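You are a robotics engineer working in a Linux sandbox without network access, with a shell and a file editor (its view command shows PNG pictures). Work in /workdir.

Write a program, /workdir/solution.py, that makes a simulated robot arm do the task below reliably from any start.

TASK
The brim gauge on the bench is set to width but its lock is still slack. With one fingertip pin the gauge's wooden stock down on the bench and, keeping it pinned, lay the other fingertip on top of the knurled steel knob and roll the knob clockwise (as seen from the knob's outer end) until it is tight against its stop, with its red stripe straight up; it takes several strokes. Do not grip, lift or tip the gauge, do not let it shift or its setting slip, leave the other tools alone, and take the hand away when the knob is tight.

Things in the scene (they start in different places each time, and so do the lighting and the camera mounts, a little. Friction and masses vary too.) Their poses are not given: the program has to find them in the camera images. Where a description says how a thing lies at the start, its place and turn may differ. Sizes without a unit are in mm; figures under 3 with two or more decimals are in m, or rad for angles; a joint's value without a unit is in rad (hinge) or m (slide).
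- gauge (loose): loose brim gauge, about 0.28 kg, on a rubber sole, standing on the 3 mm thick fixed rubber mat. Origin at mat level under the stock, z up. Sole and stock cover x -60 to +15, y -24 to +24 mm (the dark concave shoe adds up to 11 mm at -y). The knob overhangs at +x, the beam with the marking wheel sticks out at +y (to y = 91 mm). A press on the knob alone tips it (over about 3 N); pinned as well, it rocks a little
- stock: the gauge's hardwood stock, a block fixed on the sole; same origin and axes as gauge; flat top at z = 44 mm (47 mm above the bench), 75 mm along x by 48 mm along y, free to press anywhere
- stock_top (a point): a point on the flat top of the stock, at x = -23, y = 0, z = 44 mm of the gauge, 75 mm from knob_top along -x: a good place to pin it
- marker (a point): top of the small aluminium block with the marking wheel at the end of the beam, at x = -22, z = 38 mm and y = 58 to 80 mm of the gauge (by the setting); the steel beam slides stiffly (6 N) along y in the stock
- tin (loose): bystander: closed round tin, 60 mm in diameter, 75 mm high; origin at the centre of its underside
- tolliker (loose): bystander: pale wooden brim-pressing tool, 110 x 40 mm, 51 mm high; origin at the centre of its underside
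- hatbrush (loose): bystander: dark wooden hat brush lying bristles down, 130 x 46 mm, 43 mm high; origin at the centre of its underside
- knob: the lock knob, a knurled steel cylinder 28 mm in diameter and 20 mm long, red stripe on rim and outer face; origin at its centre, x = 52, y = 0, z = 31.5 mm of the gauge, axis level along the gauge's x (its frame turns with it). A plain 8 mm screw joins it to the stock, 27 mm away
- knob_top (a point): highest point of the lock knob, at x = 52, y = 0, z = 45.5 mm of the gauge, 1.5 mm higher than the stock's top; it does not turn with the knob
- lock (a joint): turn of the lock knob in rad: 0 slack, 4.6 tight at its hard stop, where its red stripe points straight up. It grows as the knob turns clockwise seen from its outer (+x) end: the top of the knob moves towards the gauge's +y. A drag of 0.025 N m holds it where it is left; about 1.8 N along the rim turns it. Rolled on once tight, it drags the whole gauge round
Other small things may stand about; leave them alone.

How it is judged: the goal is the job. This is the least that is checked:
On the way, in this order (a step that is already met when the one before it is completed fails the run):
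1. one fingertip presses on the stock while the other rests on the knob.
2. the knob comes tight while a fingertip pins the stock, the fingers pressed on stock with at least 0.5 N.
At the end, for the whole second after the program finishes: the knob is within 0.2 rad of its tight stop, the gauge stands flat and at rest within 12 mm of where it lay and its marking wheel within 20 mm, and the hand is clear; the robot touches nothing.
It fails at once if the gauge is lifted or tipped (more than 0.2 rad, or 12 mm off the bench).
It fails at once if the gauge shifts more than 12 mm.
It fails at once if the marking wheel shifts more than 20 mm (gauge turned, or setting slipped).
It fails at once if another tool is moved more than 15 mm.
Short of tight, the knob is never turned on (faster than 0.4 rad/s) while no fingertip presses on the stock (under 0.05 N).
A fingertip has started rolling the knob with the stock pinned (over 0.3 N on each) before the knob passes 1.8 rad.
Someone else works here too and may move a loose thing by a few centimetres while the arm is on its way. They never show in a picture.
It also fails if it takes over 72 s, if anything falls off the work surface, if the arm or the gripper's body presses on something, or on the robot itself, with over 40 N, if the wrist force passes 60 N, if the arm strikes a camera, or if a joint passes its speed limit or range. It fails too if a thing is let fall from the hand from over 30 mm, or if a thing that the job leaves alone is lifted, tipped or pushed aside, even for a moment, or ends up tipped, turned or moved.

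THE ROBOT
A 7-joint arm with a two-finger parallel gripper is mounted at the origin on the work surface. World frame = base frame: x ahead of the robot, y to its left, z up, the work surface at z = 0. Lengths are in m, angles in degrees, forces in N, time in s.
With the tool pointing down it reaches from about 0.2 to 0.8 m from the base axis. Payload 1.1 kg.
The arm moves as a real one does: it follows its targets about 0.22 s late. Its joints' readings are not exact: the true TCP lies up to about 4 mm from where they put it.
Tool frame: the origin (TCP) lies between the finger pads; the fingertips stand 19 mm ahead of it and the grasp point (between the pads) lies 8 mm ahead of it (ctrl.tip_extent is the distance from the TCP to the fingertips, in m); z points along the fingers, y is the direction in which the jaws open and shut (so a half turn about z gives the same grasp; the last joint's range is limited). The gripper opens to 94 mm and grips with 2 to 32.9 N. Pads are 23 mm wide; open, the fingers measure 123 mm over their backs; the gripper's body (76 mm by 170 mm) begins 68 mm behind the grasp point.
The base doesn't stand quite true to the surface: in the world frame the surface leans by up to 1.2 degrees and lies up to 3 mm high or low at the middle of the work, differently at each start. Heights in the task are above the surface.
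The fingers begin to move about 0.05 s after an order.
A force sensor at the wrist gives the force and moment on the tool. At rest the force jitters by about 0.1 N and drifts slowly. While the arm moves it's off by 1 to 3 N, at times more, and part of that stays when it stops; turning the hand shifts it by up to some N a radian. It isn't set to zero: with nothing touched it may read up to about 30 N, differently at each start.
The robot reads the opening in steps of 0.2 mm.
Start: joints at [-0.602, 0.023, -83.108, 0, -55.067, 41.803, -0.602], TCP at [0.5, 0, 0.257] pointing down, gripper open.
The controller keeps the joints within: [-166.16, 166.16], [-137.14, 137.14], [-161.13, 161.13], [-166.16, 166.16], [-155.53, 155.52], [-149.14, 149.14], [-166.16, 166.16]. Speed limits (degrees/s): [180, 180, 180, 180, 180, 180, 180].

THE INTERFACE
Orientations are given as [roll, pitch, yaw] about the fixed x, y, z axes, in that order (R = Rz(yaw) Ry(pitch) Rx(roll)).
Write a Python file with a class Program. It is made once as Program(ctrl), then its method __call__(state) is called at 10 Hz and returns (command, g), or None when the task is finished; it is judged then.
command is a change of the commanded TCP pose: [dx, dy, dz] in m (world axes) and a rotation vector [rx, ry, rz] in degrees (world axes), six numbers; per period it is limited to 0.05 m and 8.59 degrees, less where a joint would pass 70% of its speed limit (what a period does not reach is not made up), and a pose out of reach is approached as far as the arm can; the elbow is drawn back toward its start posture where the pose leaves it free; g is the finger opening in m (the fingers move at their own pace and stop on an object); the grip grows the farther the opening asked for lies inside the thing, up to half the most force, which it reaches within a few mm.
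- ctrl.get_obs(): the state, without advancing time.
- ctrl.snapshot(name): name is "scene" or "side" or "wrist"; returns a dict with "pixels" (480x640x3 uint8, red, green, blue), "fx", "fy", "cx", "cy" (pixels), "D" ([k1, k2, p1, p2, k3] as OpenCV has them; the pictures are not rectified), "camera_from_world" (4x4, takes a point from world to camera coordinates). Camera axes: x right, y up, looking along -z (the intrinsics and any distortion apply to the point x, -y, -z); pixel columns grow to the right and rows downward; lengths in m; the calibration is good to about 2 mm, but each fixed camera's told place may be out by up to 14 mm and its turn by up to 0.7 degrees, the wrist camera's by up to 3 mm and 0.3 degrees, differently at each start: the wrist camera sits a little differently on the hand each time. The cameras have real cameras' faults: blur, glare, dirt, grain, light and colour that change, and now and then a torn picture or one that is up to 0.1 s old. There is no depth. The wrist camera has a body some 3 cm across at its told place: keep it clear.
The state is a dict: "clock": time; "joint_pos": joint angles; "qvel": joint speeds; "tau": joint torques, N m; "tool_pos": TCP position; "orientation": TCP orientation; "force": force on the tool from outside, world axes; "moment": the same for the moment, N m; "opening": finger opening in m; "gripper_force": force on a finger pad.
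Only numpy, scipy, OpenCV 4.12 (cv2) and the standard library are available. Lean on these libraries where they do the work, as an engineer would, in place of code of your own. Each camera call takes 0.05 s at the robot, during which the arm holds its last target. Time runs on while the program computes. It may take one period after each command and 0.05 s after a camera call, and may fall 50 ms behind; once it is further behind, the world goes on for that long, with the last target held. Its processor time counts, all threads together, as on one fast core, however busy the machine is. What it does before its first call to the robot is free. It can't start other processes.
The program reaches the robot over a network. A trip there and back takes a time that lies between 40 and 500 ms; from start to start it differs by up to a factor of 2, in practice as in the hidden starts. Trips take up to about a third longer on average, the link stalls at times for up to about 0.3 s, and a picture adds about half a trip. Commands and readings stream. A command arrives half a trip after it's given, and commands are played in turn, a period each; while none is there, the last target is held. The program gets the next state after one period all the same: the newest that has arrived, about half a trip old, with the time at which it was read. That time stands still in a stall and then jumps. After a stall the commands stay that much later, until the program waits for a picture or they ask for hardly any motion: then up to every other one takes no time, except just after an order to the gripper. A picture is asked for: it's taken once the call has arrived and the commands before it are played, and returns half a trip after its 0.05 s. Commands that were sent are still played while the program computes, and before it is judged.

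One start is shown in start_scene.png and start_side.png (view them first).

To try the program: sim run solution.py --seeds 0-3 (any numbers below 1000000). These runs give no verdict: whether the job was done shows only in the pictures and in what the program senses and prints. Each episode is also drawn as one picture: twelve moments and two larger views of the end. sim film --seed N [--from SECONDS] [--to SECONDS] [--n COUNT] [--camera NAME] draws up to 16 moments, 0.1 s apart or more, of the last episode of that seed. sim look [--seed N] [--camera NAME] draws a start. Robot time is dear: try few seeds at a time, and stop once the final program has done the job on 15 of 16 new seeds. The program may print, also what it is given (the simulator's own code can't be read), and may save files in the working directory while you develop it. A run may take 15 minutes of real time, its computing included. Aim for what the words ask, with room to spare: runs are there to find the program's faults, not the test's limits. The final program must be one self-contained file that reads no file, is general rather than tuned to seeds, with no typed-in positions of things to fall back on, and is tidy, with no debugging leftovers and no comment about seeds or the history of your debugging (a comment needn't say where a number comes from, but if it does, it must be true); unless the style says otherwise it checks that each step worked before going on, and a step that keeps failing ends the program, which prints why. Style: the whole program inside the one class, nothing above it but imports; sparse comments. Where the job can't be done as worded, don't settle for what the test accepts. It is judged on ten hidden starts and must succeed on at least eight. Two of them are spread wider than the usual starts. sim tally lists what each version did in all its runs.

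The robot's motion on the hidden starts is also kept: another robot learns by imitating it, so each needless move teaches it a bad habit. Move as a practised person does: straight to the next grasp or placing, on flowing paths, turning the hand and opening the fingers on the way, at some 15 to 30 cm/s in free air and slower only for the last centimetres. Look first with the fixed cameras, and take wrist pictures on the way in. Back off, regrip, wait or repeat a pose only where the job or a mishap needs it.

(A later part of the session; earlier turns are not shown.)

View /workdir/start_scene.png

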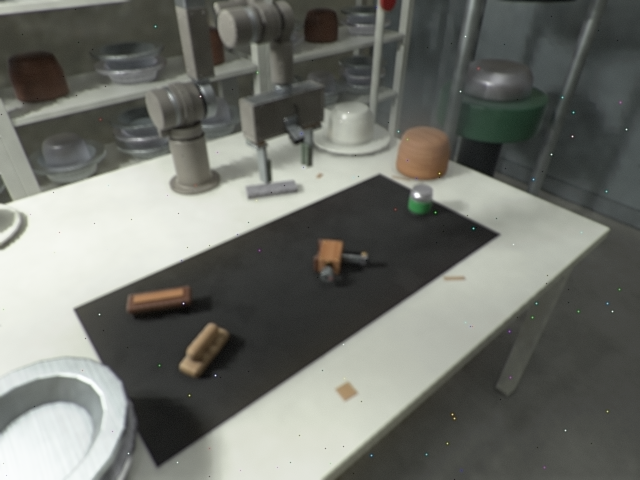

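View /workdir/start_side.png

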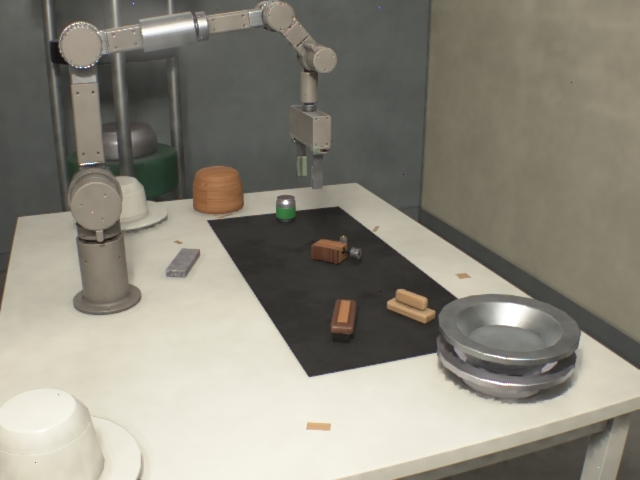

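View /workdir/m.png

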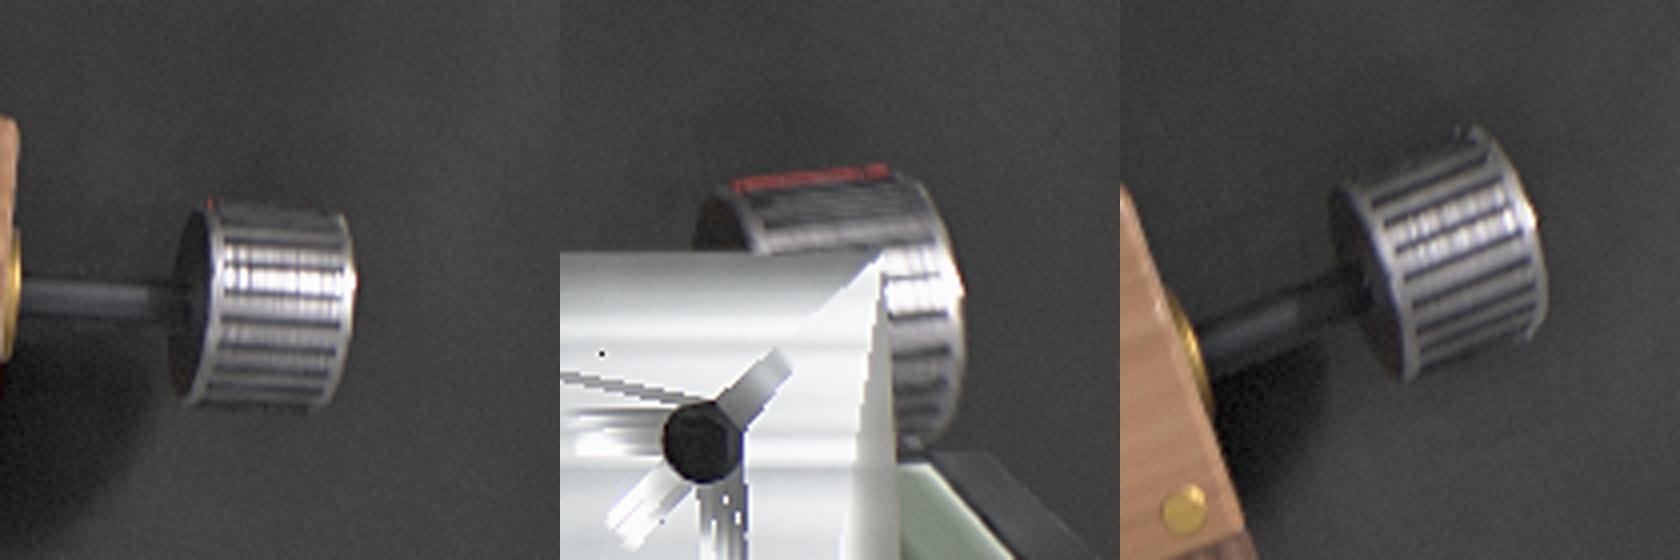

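```bash
cd /workdir; cat > kin.py <<'E'
import pickle,glob,numpy as np
from scipy.spatial.transform import Rotation as R
from scipy.optimize import least_squares
np.set_printoptions(precision=3,suppress=True,linewidth=220)
S=[l['st'] for f in glob.glob('data/r_*') for l in pickle.load(open(f,'rb'))[0]][::5]
Q=np.radians([s['joint_pos'] for s in S]);P=np.array([s['tool_pos'] for s in S]);O=R.from_euler('xyz',[s['orientation'] for s in S],degrees=True)
import itertools
ax='zyyxyyz'
def fk(q,sg,L,axs):
    r=R.identity(len(q));p=np.zeros((len(q),3));fr=[]
    for i in range(7):
        a=np.eye(3)['xyz'.index(axs[i])]*sg[i]
        fr.append((p.copy(),r.apply(a)))
        r=r*R.from_rotvec(q[:,i:i+1]*a);p=p+r.apply([L[2*i],0,L[2*i+1]])
    return p,r,fr
best=[]
for axs in map(''.join,itertools.product('z','y','y','xz','y','yx','xz')):
  for sg in itertools.product((1,-1),repeat=6):
    sg=(1,)+sg
    _,r,_=fk(Q[::4],sg,np.zeros(14),axs);d=(r.inv()*O[::4]);e=(d*d.mean().inv()).magnitude().max();best.append((e,axs,sg,d.mean().as_euler('xyz',degrees=True)))
best.sort(key=lambda x:x[0]);print(best[:3])
_,axs,sg,_=best[0]
f=least_squares(lambda L:np.r_[(fk(Q,sg,L,axs)[0]-P).ravel(),1e-4*L],np.zeros(14));print(f.x,np.abs(f.fun).max())
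log,pics,(c,yaw,side)=pickle.load(open(sorted(glob.glob('data/e_*'))[-1],'rb'))
for k in list(range(3,60,2))+list(range(70,150,2)):
    tag,s,_,_=log[k];_,_,pc,qc=log[k-3]
    p,r,fr=fk(np.radians([s['joint_pos']]),sg,f.x,axs)
    J=np.array([np.r_[np.cross(a[0],p[0]-o[0]),a[0]] for o,a in fr]).T
    e=np.r_[pc-s['tool_pos'],(R.from_quat(qc)*R.from_euler('xyz',s['orientation'],degrees=True).inv()).as_rotvec()]
    print(tag,'err',np.degrees(np.linalg.pinv(J)@e).round(2),'v',s['qvel'].round(1),'tau',s['tau'].round(1))
E
python3 kin.py
```

View /workdir/pics/part_1_2.png

```text
[(np.float64(8.31182899464694e-16), 'zyyzyyz', (1, 1, -1, 1, -1, 1, 1), array([0., 0., 0.])), (np.float64(0.08702156207212979), 'zyyxyyz', (1, 1, -1, 1, -1, 1, 1), array([ 0.058, -0.004,  0.083])), (np.float64(0.08794631140596366), 'zyyxyyz', (1, 1, -1, -1, -1, 1, 1), array([ 0.022, -0.045, -0.157]))]
[ 0.005  0.26  -0.015  0.324  0.041  0.229 -0.044  0.229  0.043  0.096 -0.026  0.142  0.002  0.142] 0.007158659803973358
fly err [-0.12 -0.04  0.06  0.   -0.24  0.27  0.17] v [ 4.   3.4 -0.  -0.1  4.6 -6.7 -3.4] tau [12.8  0.7  7.5 -0.5  3.1 -1.  -0.2]
fly err [-0.48 -0.62  0.19  0.   -0.74  0.66  0.47] v [ 13.6  16.6 -12.8   0.1  11.4 -14.4  -8.3] tau [12.3 -1.5  8.6 -0.5  2.9 -1.  -0.2]
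fly err [-1.05 -1.72  0.44 -0.01 -1.19  0.89  0.75] v [ 3.7  5.  -1.9  0.1  3.8 -4.  -2.8] tau [  7.6 -12.5  10.9  -0.5   2.5  -0.8  -0.2]
hover err [ 0.05  0.19 -0.11 -0.01  0.08 -0.07 -0.05] v [ 0.5  0.4 -0.3  0.   0.6 -0.6 -0.5] tau [ 8.5 -8.5  9.7 -0.5  2.5 -0.8 -0.2]
hover err [ 0.02  0.03 -0.04 -0.   -0.03  0.03  0.01] v [ 0.   1.3 -0.1 -0.1  0.8 -0.2 -0. ] tau [ 8.1 -6.5 10.6 -0.2  2.6 -0.8 -0.1]
hover err [-0.03 -0.69  0.04 -0.06 -0.36  0.19 -0.31] v [ 0.1 10.9  0.5  4.4  5.  -1.6  5.5] tau [ 0.6 -3.  23.2  1.5  2.6 -0.8  0.2]
hover err [-0.32 -1.02 -0.18 -0.28 -0.52  0.18 -0.46] v [-1.6 19.6  8.1  6.1  9.8 -2.6  8.9] tau [-9.8 -5.8 21.8  1.3  2.6 -0.8  0.2]
hover err [-0.37 -0.93 -0.2  -0.22 -0.43  0.11 -0.35] v [-2.  20.1  8.2  6.2  9.6 -2.3  8.6] tau [ -9.  -11.3  22.2   1.3   2.5  -0.8   0.2]
hover err [-0.35 -0.21  0.1   0.   -0.05  0.04 -0.01] v [-2.4 10.5  5.9  3.4  4.9 -1.   4.7] tau [ -9.1 -16.6  21.9   1.2   2.4  -0.8   0.2]
hover err [-0.14  0.32  0.18  0.12  0.15  0.01  0.14] v [-1.2  1.9  1.7  0.9  1.  -0.3  1.2] tau [ -8.6 -14.2  21.5   1.3   2.4  -0.8   0.3]
hover err [-0.01  0.13  0.01  0.02  0.01  0.03  0.  ] v [ 0.1  0.2  0.1 -0.1 -0.1 -0.1  0.1] tau [ -8.7 -12.8  21.6   1.4   2.5  -0.8   0.2]
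down err [ 0.    0.09 -0.    0.01 -0.    0.03 -0.01] v [-0.   0.2  0.1 -0.  -0.1 -0.1 -0.1] tau [ -8.7 -12.8  21.6   1.4   2.4  -0.9   0.2]
down err [ 0.    0.07 -0.    0.01 -0.02  0.04 -0.01] v [-0.   0.2  0.   0.1 -0.2 -0.4  0.1] tau [ -8.7 -12.7  21.4   1.4   2.2  -0.8   0.2]
down err [ 0.    0.07 -0.02  0.01 -0.02  0.04 -0.01] v [-0.   0.1  0.1  0.2  0.  -0.3  0.1] tau [ -8.7 -12.8  20.7   1.4   2.1  -0.8   0.2]
down err [ 0.    0.07 -0.04  0.01 -0.02  0.03 -0.02] v [ 0.   0.3 -0.1  0.   0.1 -0.3 -0.1] tau [ -8.7 -12.8  19.6   1.4   2.2  -0.9   0.2]
down err [ 0.    0.07 -0.06  0.01 -0.02  0.02 -0.02] v [ 0.   0.3  0.1 -0.   0.1 -0.3 -0. ] tau [ -8.7 -12.8  18.1   1.4   2.3  -0.9   0.1]
down err [ 0.    0.07 -0.08  0.01 -0.02  0.01 -0.03] v [ 0.1  0.1 -0.1 -0.   0.  -0.2  0. ] tau [ -8.7 -12.8  16.1   1.3   2.4  -0.9   0.1]
down err [ 0.    0.08 -0.1   0.01 -0.02  0.   -0.03] v [ 0.   0.2  0.1  0.1 -0.1 -0.2  0. ] tau [ -8.7 -12.8  13.8   1.4   2.6  -0.9   0. ]
down err [ 0.    0.08 -0.13  0.01 -0.04  0.02 -0.03] v [-0.1  0.2 -0.   0.   0.3 -0.1 -0.1] tau [ -8.6 -12.8  10.8   1.4   2.4  -0.8  -0.1]
down err [ 0.    0.08 -0.16  0.01 -0.04  0.01 -0.04] v [-0.   0.  -0.5  0.   0.1 -0.4  0.1] tau [ -8.6 -12.8   8.3   1.4   2.5  -0.8  -0.1]
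down err [ 0.    0.07 -0.03  0.01 -0.01  0.02 -0.04] v [ 0.1  0.2 -0.4 -0.1  0.1 -0.2 -0. ] tau [ -8.6 -13.    9.4   1.4   2.6  -0.8  -0.2]
down err [ 0.    0.07 -0.01  0.01 -0.02  0.04 -0.02] v [-0.1  0.2 -0.2 -0.1  0.  -0.3 -0. ] tau [ -8.6 -12.9   9.2   1.4   2.4  -0.8  -0.2]
down err [ 0.    0.07 -0.    0.01 -0.01  0.03 -0.01] v [-0.1  0.2 -0.2  0.1  0.1 -0.3 -0. ] tau [ -8.6 -12.9   9.3   1.5   2.5  -0.8  -0.2]
down err [ 0.    0.07  0.    0.02 -0.    0.02 -0.01] v [-0.   0.3 -0.1 -0.1  0.1 -0.2 -0.1] tau [ -8.6 -12.9   9.2   1.5   2.6  -0.8  -0.2]
down err [ 0.    0.07 -0.    0.02 -0.02  0.04 -0.01] v [-0.   0.2 -0.1 -0.1  0.4 -0.2 -0.1] tau [ -8.5 -12.9   9.3   1.5   2.4  -0.8  -0.2]
down err [ 0.    0.07  0.    0.02 -0.01  0.03 -0.01] v [-0.   0.2 -0.2  0.   0.  -0.2 -0. ] tau [ -8.5 -12.9   9.2   1.6   2.5  -0.8  -0.2]
down err [ 0.    0.07  0.01  0.02 -0.    0.02 -0.01] v [ 0.   0.2 -0.2 -0.  -0.1 -0.3 -0.1] tau [ -8.5 -12.9   9.2   1.6   2.6  -0.8  -0.2]
down err [ 0.    0.08 -0.01  0.02  0.01  0.01 -0.01] v [-0.   0.  -0.1  0.  -0.1 -0.  -0.1] tau [ -8.5 -12.1   8.8   1.7   2.7  -1.   -0.2]
down err [ 0.    0.11 -0.04  0.02  0.04 -0.03 -0.02] v [ 0.1  0.  -0.   0.   0.2  0.1  0. ] tau [ -8.5 -10.6   7.8   1.8   2.9  -1.6  -0.2]
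tilt err [ 0.    0.17 -0.11  0.03  0.09 -0.1  -0.04] v [ 0.1  0.   0.1 -0.1  0.1  0.1 -0.1] tau [-7.  -8.4  6.9  1.5  3.1 -2.1 -0.2]
tilt err [ 0.11  0.18 -0.1  -0.15  0.09 -0.09 -0.  ] v [-0.  -0.  -0.1 -0.  -0.1 -0.1  1.3] tau [-1.7 -7.7  7.1 -0.4  3.2 -2.   0.1]
hold err [ 0.31  0.2  -0.09 -0.47  0.09 -0.07 -0.01] v [ 0.1  0.1  0.  -0.4  0.3 -0.1  1.8] tau [ 4.7 -7.   7.3 -2.5  3.1 -1.9  0. ]
hold err [ 0.48  0.21 -0.09 -0.65  0.08 -0.06  0.01] v [ 0.8 -0.1  0.  -1.1  0.1  0.1  1. ] tau [ 6.4 -6.6  7.5 -3.2  3.  -2.   0.1]
hold err [ 0.5   0.22 -0.09 -0.71  0.08 -0.06  0.06] v [ 0.1 -0.1  0.1 -0.3 -0.   0.   0.2] tau [ 6.3 -6.5  7.7 -3.2  3.  -2.   0. ]
hold err [ 0.49  0.22 -0.09 -0.69  0.08 -0.06  0.05] v [ 0.1 -0.1 -0.  -0.1 -0.   0.   0. ] tau [ 6.3 -6.5  7.6 -3.2  3.  -2.   0. ]
roll err [ 0.49  0.22 -0.09 -0.68  0.08 -0.06  0.04] v [-0.1  0.  -0.   0.1  0.   0.1 -0.1] tau [ 6.3 -6.5  7.7 -3.2  2.9 -2.   0. ]
roll err [ 0.49  0.22 -0.09 -0.68  0.08 -0.06  0.04] v [-0.   0.   0.1 -0.  -0.2 -0.1 -0. ] tau [ 6.3 -7.8  7.  -3.2  2.8 -2.1 -0.4]
roll err [ 0.49  0.15 -0.17 -0.68  0.08 -0.11  0.12] v [ 0.  -0.  -0.2 -0.1 -0.   0.1 -4.9] tau [  6.4 -12.    4.6  -3.2   2.4  -2.3  -0.7]
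roll err [ 0.49  0.04 -0.3  -0.68  0.07 -0.18 -0.14] v [-0.  -0.1 -0.1  0.  -0.5  0.3 -6.2] tau [  6.3 -16.6   2.   -3.1   2.6  -2.4  -1. ]
roll err [ 0.49 -0.04 -0.39 -0.64  0.06 -0.24 -0.16] v [-0.  -0.6 -0.8 -0.1 -0.1  0.1 -6.6] tau [  6.2 -17.6   1.1  -2.9   2.5  -2.9  -1. ]
roll err [ 0.49 -0.07 -0.41 -0.64  0.03 -0.22 -0.11] v [ 0.1 -0.6 -0.8  0.1 -0.1 -0.  -7. ] tau [  6.1 -18.1   1.1  -2.8   1.9  -3.   -0.9]
roll err [ 0.49 -0.08 -0.43 -0.64  0.01 -0.21 -0.03] v [-0.  -0.6 -0.7 -0.  -0.2 -0.  -6.6] tau [  5.9 -18.4   1.   -2.8   1.5  -3.3  -0.8]
roll err [ 0.48 -0.1  -0.45 -0.65 -0.01 -0.2  -0.04] v [-0.  -0.7 -0.8  0.  -0.2 -0.1 -6.9] tau [  5.6 -18.7   0.8  -2.9   1.2  -3.4  -0.7]
hold err [ 0.47 -0.1  -0.44 -0.62 -0.04 -0.17  0.04] v [-0.1 -0.6 -0.8  0.2 -0.3 -0.1 -7.1] tau [  5.4 -18.8   0.9  -2.6   1.   -3.2  -0.7]
lift err [ 0.46 -0.15 -0.5  -0.63 -0.08 -0.16 -0.5 ] v [-0.  -0.1 -0.3 -0.  -0.1 -0.1 -2.1] tau [  5.2 -18.7   0.9  -2.6   1.   -3.2  -0.7]
lift err [ 0.46 -0.14 -0.48 -0.62 -0.07 -0.16 -0.21] v [-0.1  0.   0.1 -0.1 -0.4 -0.4 -1.9] tau [  1.2 -18.4   1.4  -1.7   1.   -3.   -0.8]
lift err [ 0.21 -0.09 -0.39 -0.25 -0.08 -0.1  -0.02] v [-1.3 -0.   0.1  1.8 -0.2  0.2 -3.4] tau [-10.5 -16.4   4.2   2.4   1.   -1.9  -0.7]
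hold err [ 0.12  0.   -0.25 -0.11 -0.11  0.03 -0.07] v [-2.9 -0.2  0.2  4.5  0.1  0.7 -4. ] tau [ -9.  -12.9   7.4   2.4   0.6  -1.3  -0.7]
back err [-0.08  0.08 -0.12  0.23 -0.16  0.16 -0.37] v [-0.8  0.   0.1  1.5  0.   0.3 -1.3] tau [ -8.4 -11.9   8.    2.2   0.4  -1.2  -0.8]
back err [ 0.    0.08 -0.13  0.09 -0.15  0.14 -0.29] v [-0.1  0.   0.1  0.3 -0.1  0.1  0.1] tau [ -8.5 -10.7   8.6   2.2   0.4  -1.3  -0.3]
back err [ 0.01  0.14 -0.07  0.06 -0.15  0.18 -0.43] v [-0.1  0.1  0.1  0.2  0.2 -1.1  8.2] tau [-8.4 -6.5 10.5  2.1  1.1 -0.9  0.2]
back err [ 0.02  0.26  0.07  0.06 -0.16  0.28 -0.24] v [-0.1 -0.   0.   0.   0.8 -0.8  9.9] tau [-8.1 -1.8 13.2  2.2  0.9 -0.5  0.3]
back err [ 0.03  0.27  0.08  0.08 -0.15  0.28 -0.22] v [-0.1  0.6  0.8 -0.1  0.7 -0.1 10. ] tau [-7.9 -3.4 12.7  2.3  0.9 -0.5  0.3]
hold err [ 0.04  0.28  0.08  0.1  -0.14  0.27 -0.13] v [-0.1  0.6  0.7 -0.   0.6 -0.2 10.5] tau [-7.8 -3.4 12.8  2.4  1.  -0.6  0.3]
hold err [ 0.04  0.29  0.09  0.11 -0.12  0.26  0.05] v [-0.1  0.4  0.6 -0.   0.5 -0.1  6.5] tau [-7.7 -3.6 12.7  2.3  1.  -0.7  0.3]
lower err [ 0.04  0.3   0.11  0.11 -0.1   0.25  0.28] v [-0.  -0.1  0.1  0.   0.  -0.   0.6] tau [-7.5 -3.4 12.8  2.3  1.  -0.6  0.3]
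lower err [ 0.04  0.28  0.09  0.12 -0.13  0.26 -0.09] v [ 0.1  0.2  0.3 -0.5  0.2 -0.1  3.5] tau [ 3.8 -3.  12.5 -0.8  1.  -0.7  0.3]
hold err [ 0.38  0.29  0.07 -0.39 -0.12  0.24 -0.03] v [ 2.6  0.4  0.2 -4.4  0.2 -0.2  3.8] tau [ 7.6 -2.9 12.3 -2.8  1.  -0.7  0.3]
hold err [ 0.44  0.3   0.07 -0.49 -0.11  0.24  0.07] v [ 1.9  0.3  0.1 -2.9  0.2 -0.1  2.5] tau [ 6.4 -2.9 12.2 -2.6  1.1 -0.8  0.2]
roll err [ 0.54  0.31  0.07 -0.66 -0.1   0.23  0.22] v [ 0.5 -0.1 -0.1 -0.5  0.1 -0.1  0.3] tau [ 6.6 -2.9 12.1 -2.5  1.1 -0.8  0.3]
roll err [ 0.51  0.31  0.07 -0.61 -0.09  0.22  0.48] v [ 0.1 -0.  -0.1  0.1 -0.1  0.1 -3.9] tau [ 6.7 -5.9 10.2 -2.6  0.8 -0.9 -0.3]
roll err [ 0.51  0.19 -0.08 -0.6  -0.11  0.14  0.08] v [-0.1 -0.   0.   0.  -0.8  0.1 -6. ] tau [  6.7 -10.4   7.3  -2.6   0.9  -1.   -0.6]
roll err [ 0.51  0.06 -0.23 -0.6  -0.1   0.03  0.01] v [ 0.  -0.1  0.1  0.1 -0.6  0.2 -6.3] tau [  6.7 -15.3   3.9  -2.5   1.2  -1.5  -0.7]
roll err [ 0.51 -0.05 -0.37 -0.6  -0.09 -0.07 -0.13] v [ 0.  -0.4 -0.1  0.  -0.8  0.1 -7. ] tau [  6.6 -18.2   0.8  -2.6   1.5  -1.8  -0.8]
roll err [ 0.51 -0.08 -0.41 -0.6  -0.1  -0.08 -0.05] v [-0.1 -0.6 -0.8 -0.   0.   0.  -7. ] tau [  6.5 -18.7   1.   -2.6   1.2  -2.1  -0.8]
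roll err [ 0.5  -0.12 -0.45 -0.6  -0.12 -0.08 -0.26] v [ 0.1 -0.6 -0.8  0.1 -0.3 -0.1 -6.4] tau [  6.3 -19.    0.8  -2.6   1.1  -2.2  -0.7]
hold err [ 0.49 -0.13 -0.47 -0.61 -0.14 -0.08 -0.26] v [-0.1 -0.7 -0.6  0.1 -0.2 -0.  -7.2] tau [  6.  -19.2   0.8  -2.6   0.8  -2.4  -0.6]
hold err [ 0.49 -0.15 -0.48 -0.59 -0.16 -0.07 -0.29] v [-0.  -0.5 -0.7  0.  -0.1 -0.1 -5.8] tau [  5.7 -19.3   0.8  -2.4   0.5  -2.6  -0.6]
lift err [ 0.48 -0.15 -0.49 -0.59 -0.16 -0.07 -0.24] v [-0.  -0.2 -0.1  0.   0.   0.  -0.4] tau [  5.6 -19.3   0.8  -2.4   0.4  -2.6  -0.6]
```

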